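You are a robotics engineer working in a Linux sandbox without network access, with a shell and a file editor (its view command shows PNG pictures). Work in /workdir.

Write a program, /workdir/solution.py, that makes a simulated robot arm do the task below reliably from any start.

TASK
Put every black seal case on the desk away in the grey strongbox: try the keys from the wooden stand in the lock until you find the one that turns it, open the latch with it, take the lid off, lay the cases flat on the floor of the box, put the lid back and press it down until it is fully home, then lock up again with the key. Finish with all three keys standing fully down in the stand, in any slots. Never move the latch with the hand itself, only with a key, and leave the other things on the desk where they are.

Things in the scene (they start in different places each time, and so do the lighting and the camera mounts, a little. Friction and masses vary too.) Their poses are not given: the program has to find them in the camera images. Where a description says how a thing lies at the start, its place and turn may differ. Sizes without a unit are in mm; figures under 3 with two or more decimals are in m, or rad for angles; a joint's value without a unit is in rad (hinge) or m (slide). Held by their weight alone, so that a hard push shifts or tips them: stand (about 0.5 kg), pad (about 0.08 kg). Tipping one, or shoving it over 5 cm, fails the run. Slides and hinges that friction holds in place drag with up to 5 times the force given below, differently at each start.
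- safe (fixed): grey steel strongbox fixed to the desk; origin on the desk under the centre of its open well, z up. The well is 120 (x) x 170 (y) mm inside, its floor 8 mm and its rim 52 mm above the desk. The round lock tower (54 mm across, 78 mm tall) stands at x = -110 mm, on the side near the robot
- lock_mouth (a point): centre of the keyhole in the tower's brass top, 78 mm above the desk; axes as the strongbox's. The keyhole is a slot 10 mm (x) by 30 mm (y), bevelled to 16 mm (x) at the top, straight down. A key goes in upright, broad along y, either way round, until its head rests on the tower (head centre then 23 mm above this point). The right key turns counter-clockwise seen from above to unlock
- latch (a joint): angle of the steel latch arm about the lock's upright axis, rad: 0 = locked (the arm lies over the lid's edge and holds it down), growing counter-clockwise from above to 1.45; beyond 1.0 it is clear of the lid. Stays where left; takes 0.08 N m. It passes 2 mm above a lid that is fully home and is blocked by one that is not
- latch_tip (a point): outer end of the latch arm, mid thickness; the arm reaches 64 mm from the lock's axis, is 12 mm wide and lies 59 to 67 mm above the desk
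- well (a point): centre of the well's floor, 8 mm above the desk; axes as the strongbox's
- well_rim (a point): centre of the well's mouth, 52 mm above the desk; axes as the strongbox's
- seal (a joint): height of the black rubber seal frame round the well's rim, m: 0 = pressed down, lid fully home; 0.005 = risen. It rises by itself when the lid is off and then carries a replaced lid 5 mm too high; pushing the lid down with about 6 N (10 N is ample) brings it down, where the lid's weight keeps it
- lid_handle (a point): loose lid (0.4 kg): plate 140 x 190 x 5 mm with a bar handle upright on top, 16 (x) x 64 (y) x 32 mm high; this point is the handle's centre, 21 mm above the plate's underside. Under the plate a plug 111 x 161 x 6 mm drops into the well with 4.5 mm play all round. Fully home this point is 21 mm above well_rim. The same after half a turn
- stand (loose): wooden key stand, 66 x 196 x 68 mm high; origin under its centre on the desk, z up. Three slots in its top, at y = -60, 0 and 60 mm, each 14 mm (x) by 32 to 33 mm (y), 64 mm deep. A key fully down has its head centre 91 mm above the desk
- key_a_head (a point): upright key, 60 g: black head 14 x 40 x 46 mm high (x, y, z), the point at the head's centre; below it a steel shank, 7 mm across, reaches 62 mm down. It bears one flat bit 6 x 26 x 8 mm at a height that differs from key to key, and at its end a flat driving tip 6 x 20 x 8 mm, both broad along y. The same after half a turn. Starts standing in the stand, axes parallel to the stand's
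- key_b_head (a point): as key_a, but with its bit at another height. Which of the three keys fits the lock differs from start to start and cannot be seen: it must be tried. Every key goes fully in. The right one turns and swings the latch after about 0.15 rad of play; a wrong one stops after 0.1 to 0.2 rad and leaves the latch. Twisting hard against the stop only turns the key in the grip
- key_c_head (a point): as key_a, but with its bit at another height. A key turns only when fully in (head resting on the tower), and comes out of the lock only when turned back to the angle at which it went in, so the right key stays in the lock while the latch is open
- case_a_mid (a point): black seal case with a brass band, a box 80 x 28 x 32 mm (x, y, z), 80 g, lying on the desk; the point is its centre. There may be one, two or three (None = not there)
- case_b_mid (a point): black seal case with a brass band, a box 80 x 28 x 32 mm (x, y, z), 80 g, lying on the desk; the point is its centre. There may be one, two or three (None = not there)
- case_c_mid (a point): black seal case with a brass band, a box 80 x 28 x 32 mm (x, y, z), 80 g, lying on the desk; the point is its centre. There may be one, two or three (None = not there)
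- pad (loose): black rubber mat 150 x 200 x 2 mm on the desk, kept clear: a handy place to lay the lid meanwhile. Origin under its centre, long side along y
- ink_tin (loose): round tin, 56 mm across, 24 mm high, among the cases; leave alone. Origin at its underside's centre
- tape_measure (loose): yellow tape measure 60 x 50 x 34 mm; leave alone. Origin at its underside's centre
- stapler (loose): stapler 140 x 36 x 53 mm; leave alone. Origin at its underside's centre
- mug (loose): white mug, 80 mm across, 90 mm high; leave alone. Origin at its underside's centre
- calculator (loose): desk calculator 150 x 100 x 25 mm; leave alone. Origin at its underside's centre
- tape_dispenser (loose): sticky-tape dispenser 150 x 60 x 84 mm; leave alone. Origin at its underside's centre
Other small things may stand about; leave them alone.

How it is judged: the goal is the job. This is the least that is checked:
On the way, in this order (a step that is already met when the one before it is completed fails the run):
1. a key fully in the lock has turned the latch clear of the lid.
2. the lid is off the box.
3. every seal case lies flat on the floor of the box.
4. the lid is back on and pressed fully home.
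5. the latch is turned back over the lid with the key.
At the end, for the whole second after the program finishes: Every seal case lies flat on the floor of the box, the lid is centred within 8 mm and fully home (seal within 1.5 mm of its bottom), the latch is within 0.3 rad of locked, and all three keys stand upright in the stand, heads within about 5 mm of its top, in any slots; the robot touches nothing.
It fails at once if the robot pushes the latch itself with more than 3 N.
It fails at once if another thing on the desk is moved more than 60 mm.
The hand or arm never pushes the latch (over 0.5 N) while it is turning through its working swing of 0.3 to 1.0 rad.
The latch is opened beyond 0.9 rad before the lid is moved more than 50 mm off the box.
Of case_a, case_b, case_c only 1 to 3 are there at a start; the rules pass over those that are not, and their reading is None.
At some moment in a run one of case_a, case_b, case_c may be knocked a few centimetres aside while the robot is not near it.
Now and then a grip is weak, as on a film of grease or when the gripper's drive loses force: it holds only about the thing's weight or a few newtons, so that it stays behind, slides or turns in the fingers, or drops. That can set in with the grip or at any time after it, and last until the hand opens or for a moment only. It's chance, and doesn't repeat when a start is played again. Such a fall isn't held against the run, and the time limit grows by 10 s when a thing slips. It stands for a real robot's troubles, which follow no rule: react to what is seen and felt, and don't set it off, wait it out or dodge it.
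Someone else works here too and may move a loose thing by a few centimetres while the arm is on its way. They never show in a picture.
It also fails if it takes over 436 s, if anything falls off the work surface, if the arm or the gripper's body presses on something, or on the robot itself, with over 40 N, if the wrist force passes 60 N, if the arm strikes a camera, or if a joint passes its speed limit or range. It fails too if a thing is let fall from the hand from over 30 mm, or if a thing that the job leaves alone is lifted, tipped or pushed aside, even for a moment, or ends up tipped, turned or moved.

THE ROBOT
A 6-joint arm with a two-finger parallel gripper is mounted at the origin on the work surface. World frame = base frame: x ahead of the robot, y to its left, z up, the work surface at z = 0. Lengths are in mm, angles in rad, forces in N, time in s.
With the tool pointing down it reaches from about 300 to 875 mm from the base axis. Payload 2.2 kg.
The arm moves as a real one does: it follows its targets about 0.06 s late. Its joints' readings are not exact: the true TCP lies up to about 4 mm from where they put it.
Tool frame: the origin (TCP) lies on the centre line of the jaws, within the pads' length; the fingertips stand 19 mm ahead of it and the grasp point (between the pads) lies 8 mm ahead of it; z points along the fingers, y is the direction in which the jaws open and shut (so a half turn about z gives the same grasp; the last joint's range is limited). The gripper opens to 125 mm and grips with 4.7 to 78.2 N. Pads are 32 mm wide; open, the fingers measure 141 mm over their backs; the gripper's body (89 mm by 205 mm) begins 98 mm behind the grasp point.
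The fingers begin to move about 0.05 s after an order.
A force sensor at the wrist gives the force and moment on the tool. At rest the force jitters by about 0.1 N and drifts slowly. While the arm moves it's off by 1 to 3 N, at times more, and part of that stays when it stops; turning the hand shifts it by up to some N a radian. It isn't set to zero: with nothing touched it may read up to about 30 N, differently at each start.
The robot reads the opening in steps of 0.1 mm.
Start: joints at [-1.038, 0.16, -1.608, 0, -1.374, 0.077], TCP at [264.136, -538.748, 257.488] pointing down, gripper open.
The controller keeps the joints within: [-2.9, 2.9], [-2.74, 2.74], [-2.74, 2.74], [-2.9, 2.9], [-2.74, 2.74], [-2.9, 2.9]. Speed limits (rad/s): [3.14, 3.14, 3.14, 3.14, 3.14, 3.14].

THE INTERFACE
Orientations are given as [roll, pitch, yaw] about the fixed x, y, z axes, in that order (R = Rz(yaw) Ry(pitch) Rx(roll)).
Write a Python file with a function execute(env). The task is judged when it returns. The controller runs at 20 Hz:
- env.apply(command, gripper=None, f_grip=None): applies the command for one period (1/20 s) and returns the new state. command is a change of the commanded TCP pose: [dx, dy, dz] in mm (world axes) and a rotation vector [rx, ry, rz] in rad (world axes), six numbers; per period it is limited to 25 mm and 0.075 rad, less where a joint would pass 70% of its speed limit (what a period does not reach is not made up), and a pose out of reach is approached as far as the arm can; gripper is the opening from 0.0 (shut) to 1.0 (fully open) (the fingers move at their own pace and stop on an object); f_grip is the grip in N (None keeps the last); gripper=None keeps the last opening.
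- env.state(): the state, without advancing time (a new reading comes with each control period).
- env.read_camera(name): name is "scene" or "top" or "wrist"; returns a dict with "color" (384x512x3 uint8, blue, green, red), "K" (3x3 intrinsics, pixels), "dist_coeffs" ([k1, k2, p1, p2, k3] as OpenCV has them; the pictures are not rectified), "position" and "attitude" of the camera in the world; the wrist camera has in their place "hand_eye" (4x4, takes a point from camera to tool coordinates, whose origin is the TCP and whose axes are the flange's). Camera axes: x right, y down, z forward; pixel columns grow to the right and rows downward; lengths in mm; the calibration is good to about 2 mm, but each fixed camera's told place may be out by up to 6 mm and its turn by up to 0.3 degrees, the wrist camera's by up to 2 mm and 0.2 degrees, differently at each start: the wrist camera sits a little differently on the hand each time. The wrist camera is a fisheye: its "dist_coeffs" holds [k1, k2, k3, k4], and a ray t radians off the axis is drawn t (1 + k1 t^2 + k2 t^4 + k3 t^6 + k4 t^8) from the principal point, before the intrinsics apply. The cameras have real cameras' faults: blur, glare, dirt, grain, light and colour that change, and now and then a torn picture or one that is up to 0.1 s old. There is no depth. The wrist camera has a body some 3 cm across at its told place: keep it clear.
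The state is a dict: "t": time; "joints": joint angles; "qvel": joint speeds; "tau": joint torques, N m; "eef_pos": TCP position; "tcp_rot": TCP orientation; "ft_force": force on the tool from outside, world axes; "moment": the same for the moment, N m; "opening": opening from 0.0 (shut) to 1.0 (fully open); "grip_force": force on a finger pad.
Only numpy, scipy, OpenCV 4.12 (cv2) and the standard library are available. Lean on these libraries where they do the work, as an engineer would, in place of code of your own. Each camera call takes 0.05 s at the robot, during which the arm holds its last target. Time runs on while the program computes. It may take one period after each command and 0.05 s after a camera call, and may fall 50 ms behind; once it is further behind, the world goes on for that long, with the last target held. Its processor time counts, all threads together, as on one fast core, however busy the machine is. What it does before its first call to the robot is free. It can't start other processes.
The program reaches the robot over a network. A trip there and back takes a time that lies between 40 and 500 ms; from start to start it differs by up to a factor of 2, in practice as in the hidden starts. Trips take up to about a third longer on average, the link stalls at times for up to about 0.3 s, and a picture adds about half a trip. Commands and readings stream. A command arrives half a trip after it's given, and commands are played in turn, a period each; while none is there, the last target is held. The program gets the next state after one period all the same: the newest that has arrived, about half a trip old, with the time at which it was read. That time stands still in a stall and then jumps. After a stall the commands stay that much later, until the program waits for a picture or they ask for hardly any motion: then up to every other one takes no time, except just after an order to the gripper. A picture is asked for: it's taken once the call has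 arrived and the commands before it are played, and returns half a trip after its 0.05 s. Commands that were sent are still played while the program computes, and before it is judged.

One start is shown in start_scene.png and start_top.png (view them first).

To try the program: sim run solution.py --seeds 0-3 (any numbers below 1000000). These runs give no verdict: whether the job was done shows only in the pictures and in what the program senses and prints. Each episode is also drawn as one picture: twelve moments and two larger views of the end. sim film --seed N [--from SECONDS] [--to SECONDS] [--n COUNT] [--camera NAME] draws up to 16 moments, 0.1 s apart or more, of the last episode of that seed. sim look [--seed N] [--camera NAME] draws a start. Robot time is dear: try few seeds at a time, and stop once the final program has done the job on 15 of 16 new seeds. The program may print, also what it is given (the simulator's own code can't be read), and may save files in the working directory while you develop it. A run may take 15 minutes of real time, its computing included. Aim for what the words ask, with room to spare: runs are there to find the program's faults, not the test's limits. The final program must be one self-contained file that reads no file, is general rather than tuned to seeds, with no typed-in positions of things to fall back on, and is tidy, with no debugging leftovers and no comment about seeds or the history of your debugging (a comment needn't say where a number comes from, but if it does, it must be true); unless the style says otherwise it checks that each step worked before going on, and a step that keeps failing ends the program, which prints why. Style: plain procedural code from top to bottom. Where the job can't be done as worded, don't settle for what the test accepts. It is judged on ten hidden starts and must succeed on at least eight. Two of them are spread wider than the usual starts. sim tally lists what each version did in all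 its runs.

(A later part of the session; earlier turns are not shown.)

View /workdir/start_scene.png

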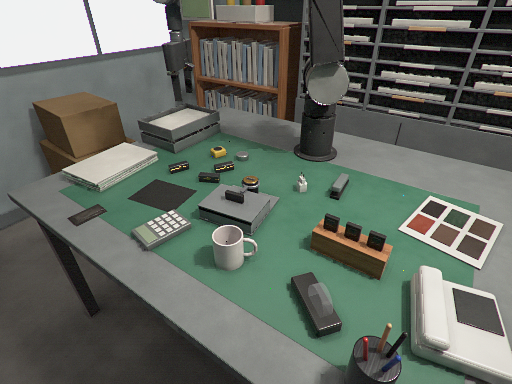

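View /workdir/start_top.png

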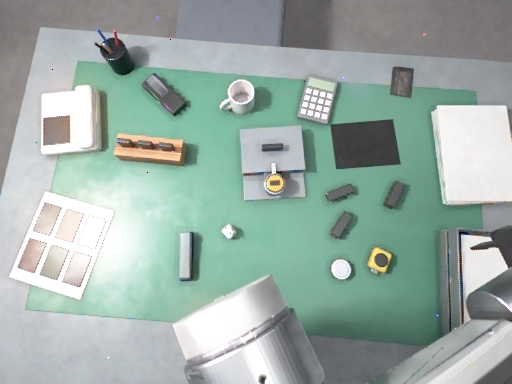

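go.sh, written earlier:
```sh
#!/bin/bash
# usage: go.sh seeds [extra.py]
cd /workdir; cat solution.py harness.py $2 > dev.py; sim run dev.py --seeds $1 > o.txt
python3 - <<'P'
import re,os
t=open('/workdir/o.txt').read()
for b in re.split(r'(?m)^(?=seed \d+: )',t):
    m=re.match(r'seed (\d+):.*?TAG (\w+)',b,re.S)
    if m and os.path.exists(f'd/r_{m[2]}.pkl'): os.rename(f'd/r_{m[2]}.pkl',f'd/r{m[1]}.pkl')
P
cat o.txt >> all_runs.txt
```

```bash
cd /workdir && wc -l solution.py && sed -n 1,470p solution.py
```

```bash
cd /workdir && sed -n '471,$p' solution.py
```

```bash
cd /workdir && cat go.sh harness.py ed.py x_drop2.py; sim tally | tail -30
```

```text
1190 solution.py
"""Put the seal cases away in the strongbox.

The top camera gives the rough layout.  Each thing is then measured with the wrist camera from straight
above, in colour ratios that shadows hardly change, and every contact is felt with the force sensor.
Poses are (x, y, yaw) in the base frame; lengths are in mm, angles in rad, forces in N.
"""
from types import SimpleNamespace

import cv2
import numpy as np
from scipy.optimize import least_squares
from scipy.spatial.transform import Rotation

cv2.setNumThreads(1)

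PERIOD = 0.05
JAW_SPAN = 125.0
FINGERTIP = 19.0            # fingertips ahead of the TCP
TRAVEL_Z = 170.0            # TCP height for looking, and for travel with nothing or a case in the hand
LID_TRAVEL_Z = 190.0
KEY_TRAVEL_Z = 235.0
NEAREST, FARTHEST = 315.0, 860.0                            # the TCP's distance from the base axis
WORK_CENTRE, WORK_RADIUS = np.array([520.0, 0.0]), 520.0    # the part of the desk that is searched

STAND_TOP, TOWER_TOP, LID_TOP, HANDLE_TOP, WELL_FLOOR, PAD_TOP = 68.0, 78.0, 57.0, 89.0, 8.0, 2.0
HANDLE_ON_PAD = PAD_TOP + 43.0
LOCK_X = -110.0
SLOTS_Y = (-60.0, 0.0, 60.0)
HEAD_HEIGHT, HEAD_WIDTH, HEAD_THICK, SHANK = 46.0, 40.0, 14.0, 62.0
CASE_HEIGHT, BAND_HEIGHT, MOST_CASES = 32.0, 22.0, 3
KEY_HOLD = 33.0             # TCP above the underside of a held key's head
HANDLE_HOLD = 6.0           # TCP below the top of the held lid handle
OPEN_TURN = 1.52            # turn of the key that leaves the latch well clear of the lid
SHUT_TURN = -0.22           # turn of the key that takes up the play and leaves the latch at zero
STOP_TORQUE = 0.75          # more than the latch can drag, N m
HAND_ROW = 205              # the wrist picture shows the hand from this row down
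HALF_TURN = np.arange(-np.pi / 2, np.pi / 2, 0.1)
SMALL_TURN = np.arange(-0.4, 0.41, 0.05)

# Grasps of a case: across it at several places, or end to end.  hold is the TCP's height above its underside.
GRASPS = [SimpleNamespace(shift=shift, turn=0.0, opening=42.0, width=(26.0, 33.5), hold=29.0)
          for shift in (0.0, -12.0, 12.0, -24.0, 24.0)]
GRASPS += [SimpleNamespace(shift=shift, turn=np.pi / 2, opening=94.0, width=(78.0, 84.0), hold=35.0)
           for shift in (-7.0, 7.0, 0.0)]
STRAY_GRASPS = [SimpleNamespace(shift=0.0, turn=0.0, opening=width, width=(26.0, 33.5), hold=31.0)
                for width in (46.0, 62.0)] + GRASPS[-1:]


class Failed(Exception):
    """A step cannot be done."""


class Slipped(Exception):
    """The thing in the hand is lost, or no longer sits as it was gripped."""


def say(rob, text):
    print(f"{rob.state['t']:6.1f} s  {text}")


# ---------------------------------------------------------------- geometry

def rot2(angle):
    return np.array([[np.cos(angle), -np.sin(angle)], [np.sin(angle), np.cos(angle)]])


def offset(pose, x, y, turn=0.0):
    """The pose that lies at (x, y, turn) in the frame of another."""
    return np.r_[pose[:2] + rot2(pose[2]) @ [x, y], pose[2] + turn]


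def local(pose, point):
    return rot2(-pose[2]) @ (point[:2] - pose[:2])


def distance(a, b):
    return np.linalg.norm(np.subtract(a[:2], b[:2]))


def nearest_half_turn(yaw, to):
    return to + (yaw - to + np.pi / 2) % np.pi - np.pi / 2


def hand_rotation(yaw, tilt):
    return Rotation.from_euler("xyz", [np.pi, tilt, yaw])


# ---------------------------------------------------------------- motion

def step(rob, target=None, **grip):
    """One control period towards target = (x, y, z, yaw, tilt); watches the thing in the hand."""
    target = rob.cmd if target is None else np.array(target, float)
    turn = hand_rotation(*target[3:]) * hand_rotation(*rob.cmd[3:]).inv()
    rob.state = rob.env.apply(np.r_[target[:3] - rob.cmd[:3], turn.as_rotvec()], **grip)
    rob.cmd = target
    if rob.held is not None and abs(opening(rob) - rob.held) > rob.play:
        rob.held = None
        raise Slipped


def opening(rob):
    return rob.state["opening"] * JAW_SPAN


def hold(rob, periods):
    """Stand still; returns the mean force."""
    forces = []
    for _ in range(periods):
        step(rob)
        forces.append(rob.state["ft_force"])
    return np.mean(forces, axis=0)


def settle(rob, within=np.inf):
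    """Wait until the readings show the arm at rest, and if need be a little longer, until it is on target."""
    played = rob.state["t"] + rob.lag
    for _ in range(60):
        step(rob)
        if rob.state["t"] >= played and np.abs(rob.state["qvel"]).max() < 0.03:
            if np.linalg.norm(rob.state["eef_pos"] - rob.cmd[:3]) < within or rob.state["t"] > played + 0.8:
                return


def resting_force(rob):
    settle(rob)
    return hold(rob, 2)


def move(rob, xy=None, z=None, yaw=None, tilt=None, speed=420.0):
    """Smooth straight move; what is not given stays as it is."""
    start, goal = rob.cmd.copy(), rob.cmd.copy()
    for index, value in ((slice(0, 2), xy if xy is None else xy[:2]), (2, z), (3, yaw), (4, tilt)):
        if value is not None:
            goal[index] = value
    length, angle = np.linalg.norm(goal[:3] - start[:3]), np.linalg.norm((goal[3:] - start[3:]) * [1, 1.6])
    sweep = np.arctan2(goal[1], goal[0]) - np.arctan2(start[1], start[0])
    last_joint = abs(goal[3] - start[3] - sweep) + 0.3 * abs(sweep) + abs(goal[4] - start[4])
    time = max(np.pi / 2 * max(length / speed, angle / 1.35, last_joint / 1.8),
               np.sqrt(length / 280), np.sqrt(angle / 1.3))
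    count = int(np.ceil(time / PERIOD))
    for k in range(1, count + 1):
        step(rob, start + (goal - start) * (1 - np.cos(np.pi * k / count)) / 2)


def travel(rob, xy, yaw, z=TRAVEL_Z):
    """Up first if the hand is low, then across."""
    if rob.cmd[2] < min(z, TRAVEL_Z) - 10:
        move(rob, z=min(z, TRAVEL_Z))
    move(rob, xy, z, yaw, 0.0)


def feel(rob, z, limit=6.0, firm=None, zero=None):
    """Move straight up or down to z; stops and returns True when more than `limit` resists.

    The readings come late, so the command is only let run a few mm ahead of them: that bounds the force.
    Below the height `firm`, where a contact is expected, it is held shorter still.
    """
    zero = resting_force(rob) if zero is None else zero
    way = np.sign(z - rob.cmd[2])
    for _ in range(400):
        height = rob.state["eef_pos"][2]
        if -way * (rob.state["ft_force"][2] - zero[2]) > limit:
            step(rob, np.r_[rob.cmd[:2], height, rob.cmd[3:]])
            return True
        if way * (z - height) < 0.8:
            return False
        lead = 4.0 if firm is not None and rob.cmd[2] < firm else 6.5
        room = lead + 0.5 - way * (rob.cmd[2] - height)
        advance = max(0.0, min(lead / rob.lag * PERIOD, room, way * (z - rob.cmd[2])))
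        step(rob, rob.cmd + [0, 0, way * advance, 0, 0])
    return True


def set_jaws(rob, width, wait=True):
    rob.held = None
    step(rob, gripper=width / JAW_SPAN, f_grip=30.0)
    for _ in range(50 if wait else 0):
        if abs(opening(rob) - width) < 1.5:
            return
        step(rob)


def let_go(rob, width):
    set_jaws(rob, width)
    move(rob, z=max(TRAVEL_Z, rob.cmd[2]))


def grip(rob, least, most, force, play=1.5):
    """Close the jaws on a thing that stands on something; True if they stop, firmly, at the width expected.

    From then on a change of the width by more than `play` counts as a slip.
    """
    settle(rob, 0.8)
    for _ in range(3):
        step(rob, gripper=0.0, f_grip=force)
        until, widths = rob.state["t"] + rob.lag + 0.2, []
        for _ in range(60):
            step(rob)
            widths.append((rob.state["t"], opening(rob)))
            if rob.state["t"] > until and np.ptp([w for t, w in widths if t > rob.state["t"] - 0.32]) < 0.25:
                break
        debug("grip", opening(rob), rob.state["grip_force"])
        if not least < opening(rob) < most:
            return False
        if rob.state["grip_force"] > force / 2:
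            rob.held, rob.play = opening(rob), play
            return True
        say(rob, "the grip is weak; gripping again")
        set_jaws(rob, opening(rob) + 7)
    return False


def touch(rob, pose, highest, lowest, force=4.0):
    """Press the shut fingers down at a pose; the height of what they meet, or None."""
    set_jaws(rob, 0.0, wait=False)
    travel(rob, pose, pose[2], max(TRAVEL_Z, highest + FINGERTIP + 10))
    move(rob, z=highest + FINGERTIP)
    met = feel(rob, lowest + FINGERTIP, force, firm=lowest + FINGERTIP + 14)
    height = rob.cmd[2] - FINGERTIP
    debug("touch", met, height)
    move(rob, z=rob.cmd[2] + 10)
    return height if met else None


def after_slip(rob, what):
    """Free the fingers and lift the hand; returns where it was when the slip was felt."""
    say(rob, f"{what} slipped")
    where = np.r_[rob.state["eef_pos"][:2], rob.cmd[3]]
    settle(rob)
    let_go(rob, opening(rob) + 8)
    if rob.cmd[4]:
        move(rob, z=KEY_TRAVEL_Z, tilt=0.0)
    return where


def start(env):
    """Measure the link's delay and tie the commanded pose to the measured one."""
    rob = SimpleNamespace(env=env, state=env.state(), held=None, play=0.0, lag=0.5, cmd=np.zeros(5),
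                          eye_error=np.zeros((2, 2)), eye_yaw=0.0)
    times = []
    for _ in range(4):
        rob.eye = np.array(env.read_camera("wrist")["hand_eye"])[:2, 3]
        times.append(env.state()["t"])
    trip = (np.median(np.diff(times)) - 0.05) / 1.5
    rob.lag = np.clip(trip + 0.13, 0.25, 0.7)
    move(rob, z=5.0)
    hold(rob, 26)
    rob.cmd = np.r_[rob.state["eef_pos"], rob.state["tcp_rot"][2], 0.0]
    rob.home = rob.cmd.copy()
    return rob


# ---------------------------------------------------------------- pictures

def take_view(rob, name, count=2):
    """Mean of a few pictures, with the camera's pose in the base frame."""
    hold(rob, 6)
    shots, states = zip(*[(rob.env.read_camera(name), rob.env.state()) for _ in range(count)])
    for _ in range(20):
        step(rob)
        if np.linalg.norm(rob.state["eef_pos"] - rob.cmd[:3]) < 2:
            break
    else:                   # the controller fell short of a command, which it does not make up
        debug("RESYNC", rob.state["eef_pos"] - rob.cmd[:3])
        rob.cmd[:4] = np.r_[rob.state["eef_pos"], rob.state["tcp_rot"][2]]
    states = [s if np.linalg.norm(s["eef_pos"] - rob.state["eef_pos"]) < 1.5 else rob.state for s in states]
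    shot = shots[0]
    view = SimpleNamespace(K=np.array(shot["K"]), dist=np.array(shot["dist_coeffs"]), fisheye=name == "wrist")
    if view.fisheye:
        view.image = np.mean([cv2.medianBlur(s["color"], 3) for s in shots], axis=0).astype(np.float32)
        tool = Rotation.from_euler("xyz", [s["tcp_rot"] for s in states]).mean().as_matrix()
        eye, turn = np.array(shot["hand_eye"]), rob.cmd[3] - rob.eye_yaw
        view.pos = np.mean([s["eef_pos"] for s in states], axis=0) + tool @ eye[:3, 3]
        view.pos[:2] -= rob.eye_error @ [np.cos(turn), np.sin(turn)]
        view.rot = tool @ eye[:3, :3]
    else:
        view.image = np.mean([s["color"] for s in shots], axis=0).astype(np.float32)
        view.pos, view.rot = np.array(shot["position"]), Rotation.from_euler("xyz", shot["attitude"]).as_matrix()
    return view


def look_down(rob, pose, z=TRAVEL_Z):
    """A view with the wrist camera straight above a pose, and the hand turned to its yaw."""
    xy = offset(pose, -rob.eye[0], rob.eye[1])[:2]
    travel(rob, xy * np.clip(np.hypot(*xy), NEAREST, FARTHEST) / np.hypot(*xy), pose[2], z)
    return take_view(rob, "wrist")


def project(view, xy, z):
    """Pixels (float32, shaped like xy) of the points at xy and height z."""
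    points = np.dstack([xy.reshape(1, -1, 2), np.broadcast_to(z, xy.shape[:-1]).reshape(1, -1)])
    points = (points - view.pos) @ view.rot
    points[..., 2] = np.maximum(points[..., 2], 1.0)
    model = cv2.fisheye if view.fisheye else cv2
    pixels = model.projectPoints(points, np.zeros(3), np.zeros(3), view.K, view.dist)[0]
    return pixels.reshape(xy.shape).astype(np.float32)


def sample(image, pixels):
    return cv2.remap(image, pixels, None, cv2.INTER_LINEAR, borderMode=cv2.BORDER_REPLICATE)


def plan(view, centre, z, radius, res):
    """The picture laid flat on the plane at height z: rows run along x, columns along y."""
    size = 2 * int(radius / res) + 1
    axis = (np.arange(size // 8 + 2) * 8 - size // 2) * res
    coarse = project(view, np.dstack(np.meshgrid(axis, axis, indexing="ij")) + centre[:2], z)
    return sample(view.image, cv2.warpAffine(coarse, np.float32([[8, 0, 0], [0, 8, 0]]), (size, size)))


def log_bgr(image):
    return np.moveaxis(np.log(image + 8.0), -1, 0)


def redness(image):
    """Low on the green mat, middling on grey and black, high on wood."""
    _, g, r = log_bgr(image)
    return r - g


def warmth(image):
    """High on brass and wood."""
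    b, _, r = log_bgr(image)
    return r - b


def drabness(image):
    """High on what is neither bright nor brass nor wood."""
    b, _, r = log_bgr(image)
    return b - 2 * r


def coolness(image):
    return -warmth(image)


def blackness(image):
    """High on what is dark and not green."""
    _, g, r = log_bgr(image)
    return r - 2 * g


def paleness(image):
    """High on what is light and not green."""
    _, g, r = log_bgr(image)
    return 2 * r - g


def shade_and_hue(image):
    b, g, r = log_bgr(image)
    return np.dstack([0.6 * g, r - g, r - b])


def box_outline(length, width):
    """Points on a rectangle's sides with their outward normals: rows of (x, y, nx, ny)."""
    rows = []
    for side in (-1, 1):
        rows += [(side * length / 2, y, side, 0) for y in np.linspace(3 - width / 2, width / 2 - 3, int(width / 3))]
        rows += [(x, side * width / 2, 0, side) for x in np.linspace(3 - length / 2, length / 2 - 3, int(length / 3))]
    return np.array(rows)


def disc_outline(diameter):
    angles = np.arange(0, 2 * np.pi, 0.12)
    normals = np.c_[np.cos(angles), np.sin(angles)]
    return np.c_[normals * diameter / 2, normals]


def model(feature, shapes, half, res, outline=None, depth=0.0):
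    """How a thing looks from above.

    shapes are painted in turn on a template of the given half size: (x, y, length, width, value), a disc if
    width is None.  outline is the edge of its top, across which the feature falls; depth is its height.
    """
    size = [2 * int(h / res) + 1 for h in half]
    X, Y = np.meshgrid(*[(np.arange(4 * n) - (4 * n - 1) / 2) * res / 4 for n in size], indexing="ij")
    fine = np.zeros(X.shape + (np.size(shapes[0][4]),), np.float32)
    for x, y, length, width, value in shapes:
        if width is None:
            fine[np.hypot(X - x, Y - y) < length / 2] = value
        else:
            fine[(abs(X - x) < length / 2) & (abs(Y - y) < width / 2)] = value
    template = cv2.GaussianBlur(cv2.resize(fine, size[::-1], interpolation=cv2.INTER_AREA), (0, 0), 0.8)
    return SimpleNamespace(feature=feature, template=template, res=res, outline=outline, depth=depth)


LID_EDGE = box_outline(140, 190)
FAR_STAND = model(redness, [(0, 0, 72, 204, 1)], (56, 122), 4)
FAR_PAD = model(blackness, [(0, 0, 150, 200, 1)], (90, 115), 4)
FAR_CASE = model(blackness, [(0, 0, 83, 33, 1)], (60, 33), 3)
FAR_CASE_BY_HUE = model(redness, [(0, 0, 83, 33, 1)], (55, 29), 3)
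FAR_SAFE = model(shade_and_hue, [(-35, 0, 220, 180, (0, 1, 0.5)), (0, 0, 140, 190, (0.15, 1, 0.5)),
                                 (0, 0, 20, 64, (-0.6, 1, 0.6)), (LOCK_X, 0, 50, None, (0.2, 1.5, 1.8)),
                                 (LOCK_X, 0, 14, 28, (-0.3, 1.3, 1))], (160, 110), 4)
STAND = model(redness, [(0, 0, 66, 196, 1)], (45, 110), 2, box_outline(66, 196), STAND_TOP)
PAD = model(redness, [(0, 0, 150, 200, 1)], (85, 110), 3, box_outline(150, 200))
CASE = model(redness, [(0, 0, 80, 28, 1)], (52, 26), 2, box_outline(80, 28), CASE_HEIGHT)
BESIDE = 6.5                # a case that touches something along one side: its centre in a template without that side
CASE_EDGE = box_outline(80, 28)
CASE_BESIDE = model(redness, [(0, BESIDE, 81, 29, 1)], (53, 20), 2, CASE_EDGE[CASE_EDGE[:, 3] < 0.5] + [0, BESIDE, 0, 0],
                    CASE_HEIGHT)
BAND = model(warmth, [(0, 0, 80, 3.5, 1)], (50, 9), 1)
LID_ON_SAFE = model(redness, [(-30, 0, 200, 190, 1)], (85, 110), 3, LID_EDGE[LID_EDGE[:, 2] > -0.5])
LID = model(paleness, [(0, 0, 140, 190, 1), (0, 0, 18, 68, 0)], (84, 109), 3, LID_EDGE)
BRASS = model(warmth, [(0, 0, 52, None, 1), (0, 0, 16, 30, 0)], (34, 34), 1.5, disc_outline(52))
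KEY_HEAD = model(coolness, [(0, 0, 14, 40, 1)], (14, 24), 1, box_outline(14, 40))
LYING_HEAD = model(blackness, [(0, 0, 47, 41, 1)], (33, 30), 2, box_outline(46, 40), HEAD_THICK)
KEY_IN_LOCK = model(drabness, [(0, 0, 14, 40, 1)], (13, 19), 1, box_outline(14, 40))


def search(view, thing, centre, z, radius, yaws, count=1):
    """The best matches of a model within radius of centre, as (pose, correlation)."""
    rows, columns = thing.template.shape[:2]
    flat = thing.feature(plan(view, centre, z, radius + max(rows, columns) * thing.res / 2 + 8, thing.res))
    size = flat.shape[0]
    best, best_yaw = np.full((size, size), -1.0), np.zeros((size, size))
    for yaw in yaws:
        turn = cv2.getRotationMatrix2D((size // 2, size // 2), -np.degrees(yaw), 1)
        turned = cv2.warpAffine(flat, turn, (size, size), borderMode=cv2.BORDER_REPLICATE)
        score = np.pad(cv2.matchTemplate(turned, thing.template, cv2.TM_CCOEFF_NORMED),
                       [(rows // 2,) * 2, (columns // 2,) * 2])
        score = cv2.warpAffine(score, turn, (size, size), flags=cv2.INTER_LINEAR | cv2.WARP_INVERSE_MAP)
        best_yaw[score > best] = yaw
        best = np.maximum(best, score)
    X, Y = (np.indices((size, size)) - size // 2) * thing.res
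    best[np.hypot(X, Y) > radius] = -1
    matches = []
    for _ in range(count):
        at = np.unravel_index(best.argmax(), best.shape)
        matches.append((np.array([centre[0] + X[at], centre[1] + Y[at], best_yaw[at]]), best[at]))
        best[np.hypot(X - X[at], Y - Y[at]) < 34] = -1
    return matches


def fit(view, thing, pose, z):
    """Fit a model's outline to the edges near it.

    Returns the pose, the share of the outline that agrees, and by how much the outline seems swollen.
    """
    pose = np.array(pose, float)
    feature = cv2.GaussianBlur(thing.feature(view.image), (0, 0), 1.0)
    for reach in (6, 3):
        points, normals = thing.outline[:, :2] @ rot2(pose[2]).T, thing.outline[:, 2:] @ rot2(pose[2]).T
        side_seen = np.sum(normals * (view.pos[:2] - pose[:2] - points), axis=1) > 0
        along = np.arange(-reach - 1, reach + 1.01, 0.25)
        xy = pose[:2] + points[:, None] + along[:, None] * normals[:, None]
        profile = sample(feature, project(view, xy, (z - thing.depth * side_seen)[:, None]))
        fall, along = profile[:, :-8] - profile[:, 8:], along[4:-4]
        peak = fall.max(axis=1)
        weight = np.maximum(fall - 0.7 * peak[:, None], 0) * (abs(along - along[fall.argmax(axis=1), None]) < 2)
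        edge = (weight @ along) / (weight.sum(axis=1) + 1e-9)
        clear = peak > max(0.3 * np.median(peak), 0.008)
        # Unknowns: shift in x and y, turn (as mm at 50 mm), and a swelling of the whole outline.
        lever = (points[:, 0] * normals[:, 1] - points[:, 1] * normals[:, 0]) / 50
        A = np.c_[normals, lever, np.ones(len(points))]
        change = least_squares(lambda c: np.r_[(A @ c - edge)[clear], 0.1 * c], np.zeros(4),
                               loss="cauchy", f_scale=0.6).x
        pose += change[:3] / [1, 1, 50]
    return pose, np.mean(clear & (abs(A @ change - edge) < 1.2)), change[3]


def ridge(view, feature, pose, span, flank, z):
    """How much a thin line along a pose's x axis, over the given span, stands out from both its flanks."""
    grid = np.dstack(np.meshgrid(np.arange(*span, 2.0), [-flank, 0, flank]))
    left, line, right = feature(sample(view.image, project(view, grid @ rot2(pose[2]).T + pose[:2], z)))
    return np.percentile(np.minimum(line - left, line - right), 40)


def find(view, thing, guess, z, radius, turns=SMALL_TURN, least=0.65):
    """The pose of a thing near a guess, or None."""
```

```text
    (pose, score), = search(view, thing, guess, z, radius, guess[2] + turns)
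    pose, share, swelling = fit(view, thing, pose, z)
    debug("find", pose, score, share, swelling)
    return pose if score > least and share > 0.45 and abs(swelling) < 3.5 else None


def locate(rob, thing, guess, z, radius, turns=SMALL_TURN, least=0.65, height=TRAVEL_Z):
    """Look at a thing until it is seen from about straight above; None if it is not there."""
    misses = 0
    while misses < 4:
        pose = find(look_down(rob, guess, height), thing, guess, z, radius, turns, least)
        if pose is not None and distance(pose, guess) < 25:
            return pose
        guess = guess if pose is None else pose
        misses += 2 if pose is None else 1
    return None


def still_there(rob, thing, pose, z):
    """A last glance from where the hand is, in case the thing was moved after it was measured."""
    seen, share, _ = fit(take_view(rob, "wrist", 1), thing, pose, z)
    debug("still", seen - pose, share)
    return share > 0.35 and distance(seen, pose) < 6


def blank(view, pose, length, width, height):
    """Paint a known box out of a view, in the colour that surrounds it."""
    corners = np.array([offset(pose, x * length / 2, y * width / 2)[:2] for x in (-1, 0, 1) for y in (-1, 0, 1)])
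    hull = cv2.convexHull(np.r_[project(view, corners, 0.0), project(view, corners, height)])
    mask = cv2.fillConvexPoly(np.zeros(view.image.shape[:2], np.uint8), np.rint(hull).astype(np.int32), 1)
    ring = cv2.dilate(mask, np.ones((15, 15), np.uint8)) > mask
    if ring.any():
        view.image[mask > 0] = np.median(view.image[ring], axis=0)


def on_safe(desk, point, margin=0.0):
    x, y = local(desk.safe, point)
    return -145 - margin < x < 70 + margin and abs(y) < 95 + margin


def on_stand(desk, point, margin=0.0):
    return np.all(np.abs(local(desk.stand, point)) < np.add([33, 98], margin))


def debug(*a): print("        ", *[np.array2string(np.array(x, float), precision=2, suppress_small=True) if not isinstance(x, str) else x for x in a])


# ---------------------------------------------------------------- the layout

def survey(rob):
    """Rough poses of the strongbox, the stand and the pad, from the top camera."""
    for _ in range(3):
        view = take_view(rob, "top", 3)
        (safe, a), = search(view, FAR_SAFE, WORK_CENTRE, 65, 330, HALF_TURN)
        (stand, b), = search(view, FAR_STAND, WORK_CENTRE, 50, WORK_RADIUS, HALF_TURN)
        (pad, c), = search(view, FAR_PAD, WORK_CENTRE, 2, WORK_RADIUS, HALF_TURN)
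        debug("survey", safe, a, stand, b, pad, c)
        if a > 0.45 and b > 0.7 and c > 0.7:
            desk = SimpleNamespace(safe=safe, stand=stand, pad=pad, stowed=[], origins=[], not_cases=[])
            hints = case_hints(view, FAR_CASE, desk, WORK_CENTRE, WORK_RADIUS)
            desk.hints = [pose for pose, _ in hints]
            desk.sure_cases = min(MOST_CASES, sum(score > 0.87 for _, score in hints))
            return desk
    raise Failed("the top camera does not show the strongbox, the stand and the pad")


def case_hints(view, thing, desk, centre, radius):
    """Places in a view that may hold a case, the likeliest first, as (pose, correlation)."""
    blank(view, desk.pad, 153, 203, PAD_TOP)
    hints = [(pose, score) for pose, score in search(view, thing, centre, 22, radius, HALF_TURN, 10)
             if NEAREST - 20 < np.hypot(*pose[:2]) < FARTHEST and not on_safe(desk, pose, 8)
             and not on_stand(desk, pose, 15) and all(distance(pose, other) > 40 for other in desk.not_cases)]
    debug("hints", *[np.r_[p[:2], s] for p, s in hints[:4]])
    return [(pose, score) for pose, score in hints if score > 0.77]


def measure_safe(rob, desk):
    """Measure the strongbox.

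    The lock is looked at with the hand turned three ways.  Two views half a turn apart err in opposite directions,
    so their mean is the lock's place, and what is left is the error of every later view.
    """
    lid = locate(rob, LID_ON_SAFE, desk.safe, LID_TOP, 60)
    if lid is None:
        raise Failed("the wrist camera does not show the strongbox")
    lock, seen = offset(lid, LOCK_X, 0), []
    for turn in (-np.pi / 2, 0.0, np.pi / 2):
        brass = None
        for _ in range(3):
            if brass is None:
                brass = find(look_down(rob, offset(lock, 0, 0, turn)), BRASS, lock, TOWER_TOP, 15, np.zeros(1), 0.5)
        if brass is None:
            raise Failed("the wrist camera does not show the lock")
        seen.append(brass[:2])
    desk.lock = np.r_[(seen[0] + seen[2]) / 2, lid[2]]
    rob.eye_error, rob.eye_yaw = np.c_[seen[1] - desk.lock[:2], seen[2] - desk.lock[:2]], lid[2]
    desk.safe = offset(desk.lock, -LOCK_X, 0)
    debug("eye", rob.eye_error.T.ravel(), lid - desk.safe)


def measure_stand(rob, desk, height=TRAVEL_Z):
    """Measure the stand from above the slot in use; returns the view."""
    for _ in range(4):
        view = look_down(rob, slot_pose(desk), height)
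        stand = find(view, STAND, desk.stand, STAND_TOP, 80)
        if stand is not None:
            desk.stand = stand
            if distance(slot_pose(desk), view.pos) < 12:
                return view
    raise Failed("the wrist camera does not show the key stand")


# ---------------------------------------------------------------- keys
# desk.slot is the slot of the key in use; desk.key_in says where that key is: "stand" or "lock".

def slot_pose(desk):
    return offset(desk.stand, 0, SLOTS_Y[desk.slot])


def grip_key(rob, seat):
    """Grip, across its width, the head of the key under the hand, which stands on a seat of that height."""
    top = seat + HEAD_HEIGHT + FINGERTIP
    move(rob, z=top + 5)
    if not feel(rob, top - 7):
        move(rob, z=seat + KEY_HOLD)
        if grip(rob, HEAD_WIDTH - 1.5, HEAD_WIDTH + 0.6, 35.0, play=0.55):
            return True
    let_go(rob, HEAD_WIDTH + 9)
    return False


def take_key_from_stand(rob, desk):
    set_jaws(rob, HEAD_WIDTH + 9, wait=False)
    for attempt in range(5):
        key = find(measure_stand(rob, desk), KEY_HEAD, slot_pose(desk), STAND_TOP + HEAD_HEIGHT, 8, least=0.5)
        if key is None:
            continue
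        move(rob, key, STAND_TOP + HEAD_HEIGHT + FINGERTIP + 12, key[2])
        if (attempt > 1 or still_there(rob, STAND, desk.stand, STAND_TOP)) and grip_key(rob, STAND_TOP):
            move(rob, z=KEY_TRAVEL_Z, speed=170)
            return
    raise Failed(f"cannot grip the key in slot {desk.slot + 1}")


def key_yaw_in_lock(rob, desk):
    """Look at the head of the key in the lock; returns its yaw."""
    top = TOWER_TOP + HEAD_HEIGHT
    view = look_down(rob, np.r_[desk.lock[:2], desk.key_yaw])
    (key, score), = search(view, KEY_IN_LOCK, desk.lock, top, 4, desk.lock[2] + np.arange(-0.7, 2.3, 0.05))
    fitted, share, _ = fit(view, KEY_IN_LOCK, key, top)
    debug("key in lock", key[2] - desk.key_yaw, fitted - desk.lock, score, share)
    return fitted[2] if abs(fitted[2] - key[2]) < 0.1 else key[2]


def take_key_in_lock(rob, desk):
    """Grip the key in the lock, whose yaw has been seen."""
    set_jaws(rob, HEAD_WIDTH + 14, wait=False)
    for _ in range(4):
        travel(rob, desk.lock, desk.key_yaw)
        if grip_key(rob, TOWER_TOP):
            feel(rob, TOWER_TOP + KEY_HOLD - 8, 4.0, firm=np.inf)
            return
        desk.key_yaw = key_yaw_in_lock(rob, desk)
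    raise Failed("cannot grip the key in the lock")


def insert_key(rob, hole, seated, slack=4.0):
    """Lower the held key, from above a hole, until the TCP is at the height `seated`.

    If an edge catches the key, places round about are tried.  False if the key stays out.
    """
    move(rob, hole, seated + SHANK + 18, speed=170)
    zero = resting_force(rob)
    places = [(0, 0), (0, 1.5), (0, -1.5)]
    for k, x in enumerate((2.5, 5.0, 9.0)):
        places += [(x, 0), (-x, 0), (0, 3 + 1.5 * k), (0, -3 - 1.5 * k)]
    deepest, tried, centre = np.inf, 0, hole
    for _ in range(len(places) + 4):
        at = offset(centre, *places[tried])
        move(rob, at)
        met = feel(rob, seated - 7, 7.0, firm=seated + slack - 3, zero=zero)
        height = rob.cmd[2] - seated
        debug("insert", places[tried], height, rob.state["ft_force"] - zero)
        if met and abs(height) < slack:
            return True
        centre, tried = (at, 1) if height < deepest - 8 else (centre, tried + 1)
        deepest = min(deepest, height)
        if not met or (height < 26 and tried >= 3):     # it is in the hole, but has moved in the fingers
            raise Slipped
        if tried == len(places):
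            break
        move(rob, z=rob.cmd[2] + 2.5)
        settle(rob)
    return False


def hold_key_in_lock(rob, desk):
    """From wherever the key is, end up holding it fully down in the lock."""
    if desk.key_in == "stand":
        take_key_from_stand(rob, desk)
        move(rob, desk.lock, yaw=desk.lock[2])
        if not insert_key(rob, desk.lock, TOWER_TOP + KEY_HOLD):
            raise Failed("the key does not go into the lock")
        desk.key_in, desk.key_yaw = "lock", desk.lock[2]
    elif rob.held is None:
        take_key_in_lock(rob, desk)


def turn_key(rob, desk, turn):
    """Turn the key in the lock towards an angle, unless it meets a stop; returns the angle reached."""
    hold_key_in_lock(rob, desk)
    goal, history = desk.lock[2] + turn, []
    way = np.sign(goal - rob.cmd[3])
    for _ in range(300):
        desk.key_yaw, torque = rob.state["tcp_rot"][2], -way * rob.state["moment"][2]
        history.append((desk.key_yaw, torque))
        # The sensor's zero wanders as the hand turns, so only a rise within the last stretch counts.
        rise = torque - min(t for yaw, t in history if way * (desk.key_yaw - yaw) < 0.35)
        if rise > STOP_TORQUE:
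            debug("stop", desk.key_yaw - desk.lock[2], rise)
            move(rob, yaw=desk.key_yaw - way * 0.1)
            break
        if way * (goal - desk.key_yaw) < 0.02:
            debug("turned", max(t for y, t in history) - history[0][1])
            break
        lead = 0.11 if way > 0 and desk.key_yaw - desk.lock[2] < 0.35 else 0.18
        room = lead + 0.02 - way * (rob.cmd[3] - desk.key_yaw)
        step(rob, rob.cmd + [0, 0, 0, way * max(0.0, min(lead / rob.lag * PERIOD, room, way * (goal - rob.cmd[3]))), 0])
    return rob.cmd[3] - desk.lock[2]


def try_key(rob, desk):
    """True if the key opens the latch; it is then left in the lock, and is seen to stand turned."""
    for _ in range(3):
        if turn_key(rob, desk, OPEN_TURN) < 0.7:
            return False
        let_go(rob, HEAD_WIDTH + 14)
        desk.key_yaw = key_yaw_in_lock(rob, desk)
        if desk.key_yaw - desk.lock[2] > OPEN_TURN - 0.18:
            return True
    raise Failed("the key turns, but does not open the latch fully")


def shut_latch(rob, desk):
    """True if the latch swings back over the lid; if it is blocked, it is opened again."""
    if turn_key(rob, desk, SHUT_TURN) < 0.2:
        return True
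    try_key(rob, desk)
    return False


def pull_key(rob, desk):
    """Turn the key back to the angle at which it went in and draw it out of the lock."""
    hold_key_in_lock(rob, desk)
    seated = rob.cmd[2]
    for turn in (0.0, -0.08, 0.08, -0.16, 0.16):
        move(rob, z=seated, yaw=desk.lock[2] + turn)
        desk.key_yaw = rob.cmd[3]
        zero = resting_force(rob)
        if rob.state["grip_force"] < 17:
            raise Slipped
        if not feel(rob, seated + 14, 14.0, zero=zero):
            move(rob, z=KEY_TRAVEL_Z, speed=150)
            return
    raise Failed("the key does not come out of the lock")


def return_key(rob, desk):
    if desk.key_in == "stand":
        return
    pull_key(rob, desk)
    move(rob, slot_pose(desk), yaw=desk.stand[2])
    for attempt in range(3):
        if attempt > 0 or not still_there(rob, STAND, desk.stand, STAND_TOP):
            measure_stand(rob, desk, KEY_TRAVEL_Z)
            move(rob, slot_pose(desk), yaw=desk.stand[2])
        if insert_key(rob, slot_pose(desk), STAND_TOP + KEY_HOLD):
            let_go(rob, HEAD_WIDTH + 9)
            desk.key_in = "stand"
            return
        move(rob, z=KEY_TRAVEL_Z, speed=150)
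    raise Failed("cannot put the key back in the stand")


def find_key(rob, desk, where):
    """After a slip at `where`: feel for the key in the lock or its slot, or else pick it up from where it fell."""
    if distance(where, desk.lock) < 40:
        top = TOWER_TOP + HEAD_HEIGHT
        if touch(rob, np.r_[desk.lock[:2], desk.key_yaw], top + 25, top - 8, 7.0) is not None:
            desk.key_in, desk.key_yaw = "lock", key_yaw_in_lock(rob, desk)
            return
    if distance(where, slot_pose(desk)) < 40:
        top = STAND_TOP + HEAD_HEIGHT
        measure_stand(rob, desk)
        height = touch(rob, slot_pose(desk), top + 25, top - 8, 7.0)
        if height is not None:
            desk.key_in = "stand"
            if height > top + 4:
                hold_key_in_lock(rob, desk)
            return
    rescue_key(rob, desk, where)


def find_lying_key(rob, desk, where):
    """A key flat on the desk: the centre of its head, with the yaw along its shank."""
    set_jaws(rob, JAW_SPAN, wait=False)
    key = where
    for height, radius in ((360, 270), (TRAVEL_Z, 20)):
        view = look_down(rob, np.r_[key[:2], 0.0], height)
        keys = []
        for head, score in search(view, LYING_HEAD, key, HEAD_THICK, radius, HALF_TURN, 8):
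            head, _, swelling = fit(view, LYING_HEAD, head, HEAD_THICK)
            raised = on_stand(desk, head) or on_safe(desk, head) and local(desk.safe, head)[0] > -85
            if score > 0.72 and abs(swelling) < 2 and not raised and distance(head, desk.lock) > 45:
                turns = np.add.outer(np.arange(4) * np.pi / 2, np.arange(-0.15, 0.16, 0.03)).ravel()
                shanks = [ridge(view, paleness, offset(head, 0, 0, turn), (27, 82), 9, 9.0) for turn in turns]
                debug("lying", head, score, swelling, max(shanks))
                if max(shanks) > 0.1:
                    keys.append((score, offset(head, 0, 0, turns[np.argmax(shanks)])))
        if not keys:
            raise Failed("the key fell, and does not lie flat on the desk where it could be picked up")
        key = max(keys, key=lambda match: match[0])[1]
    return key


def lay_key_on_pad(rob, desk, key):
    """Carry a lying key to the pad and leave it pointing away from the strongbox; returns its pose there."""
    hand = np.r_[key[:2], nearest_half_turn(key[2], 0.0)]
    top = touch(rob, hand, 45, 4)
    if top is None or top > 2 * HEAD_THICK:
        raise Failed("the fallen key is not where it was seen")
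    set_jaws(rob, HEAD_WIDTH + 12)
    if feel(rob, top - 11.5 + FINGERTIP, 4.0) or not grip(rob, HEAD_WIDTH - 1.5, HEAD_WIDTH + 1.5, 35.0):
        let_go(rob, HEAD_WIDTH + 12)
        raise Failed("cannot grip the fallen key")
    heading = np.arctan2(desk.pad[1], desk.pad[0]) + np.sign(desk.pad[1] - desk.safe[1]) * np.pi / 2
< truncated lines 337-357 >
... + 1.5)
    if not grip(rob, HEAD_WIDTH - 1.5, HEAD_WIDTH + 1.5, 50.0):
        raise Failed("cannot grip the key on the pad")
    beside = rob.cmd[2] - PAD_TOP - HEAD_THICK / 2
    debug("beside", beside)
    move(rob, z=KEY_TRAVEL_Z, speed=170)
    move(rob, tilt=0.0)
    hole = offset(desk.lock, beside, 0)
    move(rob, hole, yaw=hole[2])
    move(rob, tilt=np.pi / 4)
    if not insert_key(rob, hole, TOWER_TOP + HEAD_HEIGHT / 2 + behind, slack=8.0):
        raise Failed("the fallen key does not go into the lock")
    let_go(rob, HEAD_WIDTH + 14)
    desk.key_in, desk.key_yaw = "lock", desk.lock[2]
    desk.key_yaw = key_yaw_in_lock(rob, desk)


def with_key(rob, desk, action):
    """Do something with the key in use, starting it again whenever the key slips."""
    where = None
    for _ in range(6):
        try:
            if where is not None:
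                find_key(rob, desk, where)
            return action(rob, desk)
        except Slipped:
            where = after_slip(rob, "the key")
    raise Failed("the key keeps slipping")


def unlock(rob, desk):
    desk.key_yaw = desk.lock[2]
    for desk.slot in (0, 1, 2, 0, 1, 2):
        desk.key_in = "stand"
        if with_key(rob, desk, try_key):
            return
        say(rob, f"the key from slot {desk.slot + 1} does not fit")
        with_key(rob, desk, return_key)
    raise Failed("no key turns the lock")


# ---------------------------------------------------------------- the lid

def across(lid):
    """The hand's pose for the lid: jaws across the handle."""
    return np.r_[lid[:2], nearest_half_turn(lid[2] + np.pi / 2, -1.0)]


def carry_lid(rob, lid, top, goal, goal_top):
    """Carry the lid, whose handle's top is at height `top`, to a goal; True if it comes down as expected."""
    set_jaws(rob, 50.0, wait=False)
    move(rob, lid, yaw=across(lid)[2])
    move(rob, z=top + FINGERTIP + 6)
    if feel(rob, top - HANDLE_HOLD) or not grip(rob, 14, 19, 45.0):
        let_go(rob, 50.0)
        return False
    if feel(rob, rob.cmd[2] + 10, 18.0):
        let_go(rob, 50.0)
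        raise Failed("the lid is held down")
    move(rob, z=LID_TRAVEL_Z, speed=170)
    move(rob, goal, yaw=across(goal)[2], speed=320)
    down = goal_top - HANDLE_HOLD
    move(rob, z=down + 30, speed=170)
    met = feel(rob, down - 7, 13.0, firm=down + 1)
    debug("lid down", rob.cmd[2] - down)
    as_expected = met and abs(rob.cmd[2] - down) < 4
    let_go(rob, 50.0)
    return as_expected


def find_lid(rob, guess):
    """Find a lid that may lie at any height; returns its pose and the height of its handle's top."""
    set_jaws(rob, JAW_SPAN, wait=False)
    guess = np.r_[guess[:2], 0.0]
    for radius in (130, 40):
        view = look_down(rob, guess, 260)
        matches = [search(view, LID, guess, z, radius, HALF_TURN)[0] + (z,) for z in (13.0, 35.0, LID_TOP)]
        guess, score, z = max(matches, key=lambda match: match[1])
        debug("lid at", guess, score, z)
    lid, share, _ = fit(view, LID, guess, z)
    lid = lid if share > 0.5 else guess
    top = touch(rob, across(lid), HANDLE_TOP + 25, HANDLE_ON_PAD - 10) if score > 0.4 else None
    if top is None:
        raise Failed("cannot find the lid")
    return lid, top


def lid_to_pad(rob, desk, lid, top):
    for _ in range(5):
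        try:
            if carry_lid(rob, lid, top, desk.pad, HANDLE_ON_PAD):
                return
            where = rob.cmd
        except Slipped:
            where = after_slip(rob, "the lid")
        lid, top = find_lid(rob, where)
        if distance(lid, desk.pad) < 20 and abs(top - HANDLE_ON_PAD) < 4:
            return
    raise Failed("cannot lay the lid on the pad")


def press_lid(rob, lid):
    """Press the lid down; returns the height of its handle's top."""
    height = touch(rob, across(lid), HANDLE_TOP + 14, HANDLE_TOP - 10, 11.0)
    if height is None:
        raise Failed("the lid's handle is not where it was seen")
    return height


def open_box(rob, desk):
    pad = locate(rob, PAD, desk.pad, PAD_TOP, 70, height=TRAVEL_Z + 30)
    desk.pad = desk.pad if pad is None else pad
    desk.home_height = press_lid(rob, desk.safe)
    lid_to_pad(rob, desk, desk.safe, HANDLE_TOP)


def lid_is_home(rob, desk):
    lid = locate(rob, LID_ON_SAFE, desk.safe, LID_TOP, 30)
    if lid is None or distance(lid, desk.safe) > 6.5 or abs(lid[2] - desk.safe[2]) > 0.08:
        return False
    debug("lid", lid - desk.safe)
    return press_lid(rob, lid) < desk.home_height + 1.2


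def close_box(rob, desk):
    for _ in range(4):
        set_jaws(rob, JAW_SPAN, wait=False)
        lid, where = locate(rob, LID, desk.pad, PAD_TOP + 11, 70, least=0.5), desk.pad
        if lid is not None:
            try:
                carry_lid(rob, lid, HANDLE_ON_PAD, desk.safe, HANDLE_TOP)
                where = rob.cmd
            except Slipped:
                where = after_slip(rob, "the lid")
        if distance(where, desk.safe) < 30 and lid_is_home(rob, desk):
            return
        lid, top = find_lid(rob, where)
        if distance(lid, desk.pad) > 50 or abs(top - HANDLE_ON_PAD) > 4:
            lid_to_pad(rob, desk, lid, top)
    raise Failed("cannot bring the lid fully home")


# ---------------------------------------------------------------- the cases

def footprint(pose, length, width):
    return (pose[0], pose[1]), (length, width), np.degrees(pose[2])


def free_place(desk, case):
    """A place in the well with room for the fingers; the far one first, so as not to pass over stowed cases."""
    far = -np.sign(local(desk.safe, case)[1]) or 1.0
    places = [offset(desk.safe, 0, far * y) for y in (50, 0, -50, 25, -25, 12, -12, 38, -38)]
    places += [offset(desk.safe, x, y, np.pi / 2) for x in (-26, 26, 0) for y in (-38, 38, 0)]
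    for place in places:
        if not any(cv2.rotatedRectangleIntersection(footprint(place, 86, 56), footprint(other, 80, 28))[0]
                   for other in desk.stowed):
            return place
    raise Failed("there is no room left in the box")


def hand_for(case, grasp):
    """The hand's pose for a grasp of a case."""
    return offset(np.r_[case[:2], nearest_half_turn(case[2] + grasp.turn, -0.35)], grasp.shift, 0)


def rank_grasps(view, case):
    """The grasps of a case on the desk, those first whose fingers keep clearest of the things beside it."""
    radius = 80
    flat = cv2.GaussianBlur(redness(plan(view, case, 5.0, radius, 1.0)), (0, 0), 1.5)
    points = np.dstack(np.indices(flat.shape)) - radius + case[:2]
    x, y = np.abs(np.moveaxis((points - case[:2]) @ rot2(case[2]), -1, 0))
    level = (np.median(flat[(x < 35) & (y < 10)]) + np.percentile(flat, 25)) / 2
    free = (flat < level) | ((x < 47) & (y < 19))
    room = cv2.distanceTransform(free.astype(np.uint8), cv2.DIST_L2, 3)

    def merit(grasp):
        hand = hand_for(case, grasp)
        x, y = np.abs(np.moveaxis((points - hand[:2]) @ rot2(hand[2]), -1, 0))
        fingers = (x < 16) & (y > grasp.opening / 2 - 2 - 8 * bool(grasp.turn)) & (y < grasp.opening / 2 + 9)
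        return min(np.percentile(room[fingers], 2), 6.0) - 0.05 * abs(grasp.shift) - 1.5 * bool(grasp.turn)

    debug("merits", [merit(g) for g in GRASPS])
    return sorted(GRASPS, key=merit, reverse=True)


def carry_case(rob, desk, case, top, grasp):
    """Grip the case under the hand and put it in the well; False if it cannot be gripped."""
    place = free_place(desk, case)
    if feel(rob, top - CASE_HEIGHT + grasp.hold, 4.0) or not grip(rob, *grasp.width, 35.0):
        let_go(rob, grasp.opening)
        return False
    move(rob, z=TRAVEL_Z, speed=250)
    move(rob, hand_for(place, grasp), yaw=hand_for(place, grasp)[2])
    down = WELL_FLOOR + grasp.hold
    move(rob, z=down + 48, speed=250)
    met = feel(rob, down - 6, 5.0, firm=down + 1)
    debug("case down", rob.cmd[2] - down)
    if not met or abs(rob.cmd[2] - down) > 4.5:         # not felt to stand on the floor as it was gripped
        raise Slipped
    let_go(rob, opening(rob) + 9)
    desk.stowed.append(place)
    return True


def locate_case(rob, desk, guess):
    """Look for a case on the desk near a guess; returns its pose and the view, or None and None."""
    set_jaws(rob, JAW_SPAN, wait=False)
    guess, misses = np.array(guess), 0
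    while misses < 4:
        view = look_down(rob, hand_for(guess, GRASPS[0]))
        case = find(view, CASE, guess, CASE_HEIGHT, 100, HALF_TURN, 0.78)
        doubtful = case is None
        if doubtful:
            case = find(view, CASE_BESIDE, guess, CASE_HEIGHT, 100, np.r_[HALF_TURN, HALF_TURN + np.pi], 0.86)
            case = None if case is None else offset(case, 0, BESIDE)
        if case is None or on_safe(desk, case) or on_stand(desk, case):
            guess[2], misses = guess[2] + np.pi / 2, misses + 2     # glare falls elsewhere with the hand turned
        elif distance(case, guess) > 25:
            guess, misses = case, misses + 0.75
        else:
            top = touch(rob, hand_for(case, GRASPS[0]), 60, 22, 3.0) if doubtful else CASE_HEIGHT
            return (case, view) if top is not None and abs(top - CASE_HEIGHT + 1) < 5 else (None, None)
    return None, None


def stow_from_desk(rob, desk, hint):
    """Stow the case that lies on the desk near a hint; False if there is none."""
    blocked = []
    for attempt in range(8):
        case, view = locate_case(rob, desk, hint)
        if case is None:
            return False
        hint = case
        grasp = min(rank_grasps(view, case), key=blocked.count)
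        hand = hand_for(case, grasp)
        set_jaws(rob, grasp.opening, wait=False)
        travel(rob, hand, hand[2], 150)
        move(rob, z=CASE_HEIGHT + FINGERTIP + 9)
        if attempt > 1 or still_there(rob, CASE, case, CASE_HEIGHT):
            desk.origins.append(case)
            if carry_case(rob, desk, case, CASE_HEIGHT, grasp):
                return True
            blocked.append(grasp)
    raise Failed("cannot get a grip on a case")


def find_band(rob, desk, where, z):
    """Find a case on something grey, of about height z, by its brass band, which shows from the side."""
    set_jaws(rob, JAW_SPAN, wait=False)
    found = []
    for x, y in ((0, -70), (0, 70), (-70, 0)):
        view = look_down(rob, offset(np.r_[where[:2], desk.safe[2]], x, y))
        for band, score in search(view, BAND, where, z + BAND_HEIGHT, 95, HALF_TURN, 8):
            case = offset(band, 0, -15 * np.sign(local(band, view.pos)[1]))
            known = any(np.all(np.abs(local(other, case)) < [35, 12]) and abs(np.sin(other[2] - case[2])) < 0.15
                        for other in desk.stowed)
            clear = ridge(view, warmth, band, (-36, 37), 5, z + BAND_HEIGHT)
            debug("band", local(desk.safe, case), case[2] - desk.safe[2], score, clear, known)
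            on_rim = 0 < np.max(np.abs(local(desk.safe, case)) - [50, 75]) < 35
            if clear > 0.03 and not (known or on_rim or distance(band, desk.lock) < 40 or on_stand(desk, band, 20)):
                found.append((score, case))
        score, case = max(found, key=lambda match: match[0], default=(0, None))
        if score > 0.7:
            break
    return case if score > 0.45 else None


def stow_stray(rob, desk, where):
    """Stow a case that has fallen in the well, or on the strongbox or the lid; False if there is none."""
    case = find_band(rob, desk, desk.safe if on_safe(desk, where, 30) else where, WELL_FLOOR)
    top = None if case is None else touch(rob, hand_for(case, GRASPS[0]), 95, 20)
    if top is None:
        return False
    for grasp in STRAY_GRASPS:
        hand = hand_for(case, grasp)
        set_jaws(rob, grasp.opening)
        move(rob, hand, yaw=hand[2])
        move(rob, z=top + FINGERTIP + 6)
        if carry_case(rob, desk, case, top, grasp):
            return True
        if np.all(np.abs(local(desk.safe, case)) < [50, 75]) and top < WELL_FLOOR + CASE_HEIGHT + 3:
            desk.stowed.append(case)        # too near a wall to grip, but flat on the floor
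            return True
    raise Failed("cannot get a grip on the case that fell")


def stow_case(rob, desk, hint):
    """Stow the case near a hint, following it up if it slips; False if there is none."""
    try:
        return stow_from_desk(rob, desk, hint)
    except Slipped:
        where = after_slip(rob, "a case")
    for _ in range(4):
        try:
            for attempt in (stow_stray, stow_from_desk)[::1 if on_safe(desk, where, 30) else -1]:
                if attempt(rob, desk, where):
                    return True
            for hint in remaining_cases(rob, desk):
                if stow_from_desk(rob, desk, hint):
                    return True
            raise Failed("cannot find the case that fell")
        except Slipped:
            where = after_slip(rob, "a case")
    raise Failed("a case keeps slipping")


def remaining_cases(rob, desk):
    """Look over the desk again: with the wrist camera where the cases lay, then with the top camera."""
    centre = np.r_[np.mean(desk.origins + [desk.pad], axis=0)[:2], 0.0]
    set_jaws(rob, JAW_SPAN, wait=False)
    view = look_down(rob, centre, 370)
    view.image[HAND_ROW:] = view.image[HAND_ROW - 1]
    hints = case_hints(view, FAR_CASE_BY_HUE, desk, centre, 260)
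    if not hints:
        travel(rob, rob.home, rob.home[3], rob.home[2])
        hints = case_hints(take_view(rob, "top"), FAR_CASE, desk, WORK_CENTRE, WORK_RADIUS)
    return [pose for pose, _ in hints]


def stow_cases(rob, desk):
    for _ in range(12):
        desk.hints = desk.hints or remaining_cases(rob, desk)
        if not desk.hints:
            break
        hint = desk.hints.pop(0)
        if not stow_case(rob, desk, hint):
            desk.not_cases.append(hint)
        if len(desk.stowed) == MOST_CASES:
            break
    else:
        raise Failed("cannot tell whether a case is left on the desk")
    if len(desk.stowed) < max(1, desk.sure_cases):
        raise Failed(f"only {len(desk.stowed)} case(s) could be found")


# ---------------------------------------------------------------- the job

def lock_up(rob, desk):
    for _ in range(2):
        if with_key(rob, desk, shut_latch):
            with_key(rob, desk, return_key)
            return
        press_lid(rob, desk.safe)
    raise Failed("the latch is blocked")


def execute(env):
    rob = start(env)
    debug("lag", rob.lag, rob.cmd)
    try:
        desk = survey(rob)
        measure_safe(rob, desk)
        unlock(rob, desk)
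        say(rob, f"unlocked with the key from slot {desk.slot + 1}")
        open_box(rob, desk)
        say(rob, "the lid is off")
        stow_cases(rob, desk)
        say(rob, f"{len(desk.stowed)} case(s) stowed")
        close_box(rob, desk)
        say(rob, "the lid is home")
        lock_up(rob, desk)
        say(rob, "locked, and the key is back in the stand")
    except Failed as why:
        say(rob, f"stopped: {why}")
```

```text
#!/bin/bash
# usage: go.sh seeds [extra.py]
cd /workdir; cat solution.py harness.py $2 > dev.py; sim run dev.py --seeds $1 > o.txt
python3 - <<'P'
import re,os
t=open('/workdir/o.txt').read()
for b in re.split(r'(?m)^(?=seed \d+: )',t):
    m=re.match(r'seed (\d+):.*?TAG (\w+)',b,re.S)
    if m and os.path.exists(f'd/r_{m[2]}.pkl'): os.rename(f'd/r_{m[2]}.pkl',f'd/r{m[1]}.pkl')
P
cat o.txt >> all_runs.txt

# ======== development harness
import pickle as _pk, sys as _sys, traceback as _tb
_execute = execute
class _Env:
    def __init__(s, env): s.env=env; s.log=[]; s.pics=[]; s.views=[]
    def state(s): return s.env.state()
    def apply(s, c, **k):
        c,k=_meddle(s,c,k)
        st=s.env.apply(c, **k); f=_sys._getframe(1); names=[]
        rob=f.f_locals.get('rob')
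        while f is not None and f.f_code.co_name!='execute': names.append(f.f_code.co_name); f=f.f_back
        s.names=names; s.log.append((names[::-1], np.array(rob.cmd), k, st)); return st
    def read_camera(s, n): return s.env.read_camera(n)
def _meddle(s,c,k): return c,k
_tv = take_view
def take_view(rob, name, count=2):
    v=_tv(rob,name,count); d=dict(vars(v)); d['image']=v.image.round().astype(np.uint8)
    rob.env.views.append((rob.state['t'], rob.env.names[::-1], rob.cmd.copy(), rob.held, d)); return v
def execute(env):
    e=_Env(env)
    try: _execute(e)
    except Exception: print(_tb.format_exc())
    import random,os
    tag=os.urandom(4).hex(); print('TAG',tag)
    _pk.dump((e.log,e.views),open('d/r_%s.pkl'%tag,'wb'))
s=open('solution.py').read()
def rep(a,b):
    global s
    assert s.count(a)>=1,a
    s=s.replace(a,b)
def between(a,b,new):
    global s
    i=s.index(a); j=s.index(b,i) if b else len(s); s=s[:i]+new+s[j:]
def save(): open('solution.py','w').write(s)
import os as _os
_st=dict(case=dict(n=0,at=int(_os.urandom(1)[0]/255*22)+2,f=None),lid=dict(n=0,at=int(_os.urandom(1)[0]/255*24)+2,f=None))
def _meddle(s,c,k):
    if not s.log: return c,k
    n,cmd,_,st=s.log[-1]
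    for what,fn,z,op in (('case','carry_case',169.9,.36),('lid','carry_lid',189.9,.3)):
        d=_st[what]
        if d['f'] is None and n[-3:-1]==[fn,'move'] and cmd[2]>z and st['grip_force']>10:
            d['n']+=1
            if d['n']>d['at']: d['f']=0; print('FORCED DROP',what,cmd.round()); k=dict(gripper=op)
        elif d['f'] is not None and d['f']<4:
            d['f']+=1
            if d['f']==3: k=dict(gripper=0.)
    return c,k
def lock_up(rob,desk): raise Failed("test over")
version 1, probe.py: 1 runs, on seeds 1; peak wrist force 3 N, highest fall 0 mm, largest shift of a thing to be left alone 0 mm
version 2, probe2.py: 24 runs, on seeds 0-23; peak wrist force 0 N, highest fall 0 mm, largest shift of a thing to be left alone 0 mm
version 3, probe3.py: 6 runs, on seeds 0,6,8,11,18,20; peak wrist force 4 N, highest fall 0 mm, largest shift of a thing to be left alone 0 mm
version 4, probe4.py: 2 runs, on seeds 6,8; peak wrist force 29 N, highest fall 0 mm, largest shift of a thing to be left alone 0 mm
version 5, dev.py: 2 runs, on seeds 6,8; peak wrist force 30 N, highest fall 0 mm, largest shift of a thing to be left alone 0 mm
version 6, dev.py: 4 runs, on seeds 0,11,18,20; peak wrist force 33 N, highest fall 0 mm, largest shift of a thing to be left alone 1 mm
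version 7, dev.py: 6 runs, on seeds 30-35; peak wrist force 26 N, highest fall 107 mm, largest shift of a thing to be left alone 0 mm
version 8, dev.py: 4 runs, on seeds 31-34; peak wrist force 26 N, highest fall 105 mm, largest shift of a thing to be left alone 0 mm
version 9, dev.py: 8 runs, on seeds 0,20,40-45; peak wrist force 25 N, highest fall 2 mm, largest shift of a thing to be left alone 1 mm
version 10, dev.py: 4 runs, on seeds 0,41-43; peak wrist force 29 N, highest fall 125 mm, largest shift of a thing to be left alone 13 mm
The program as it stands hasn't run.
```

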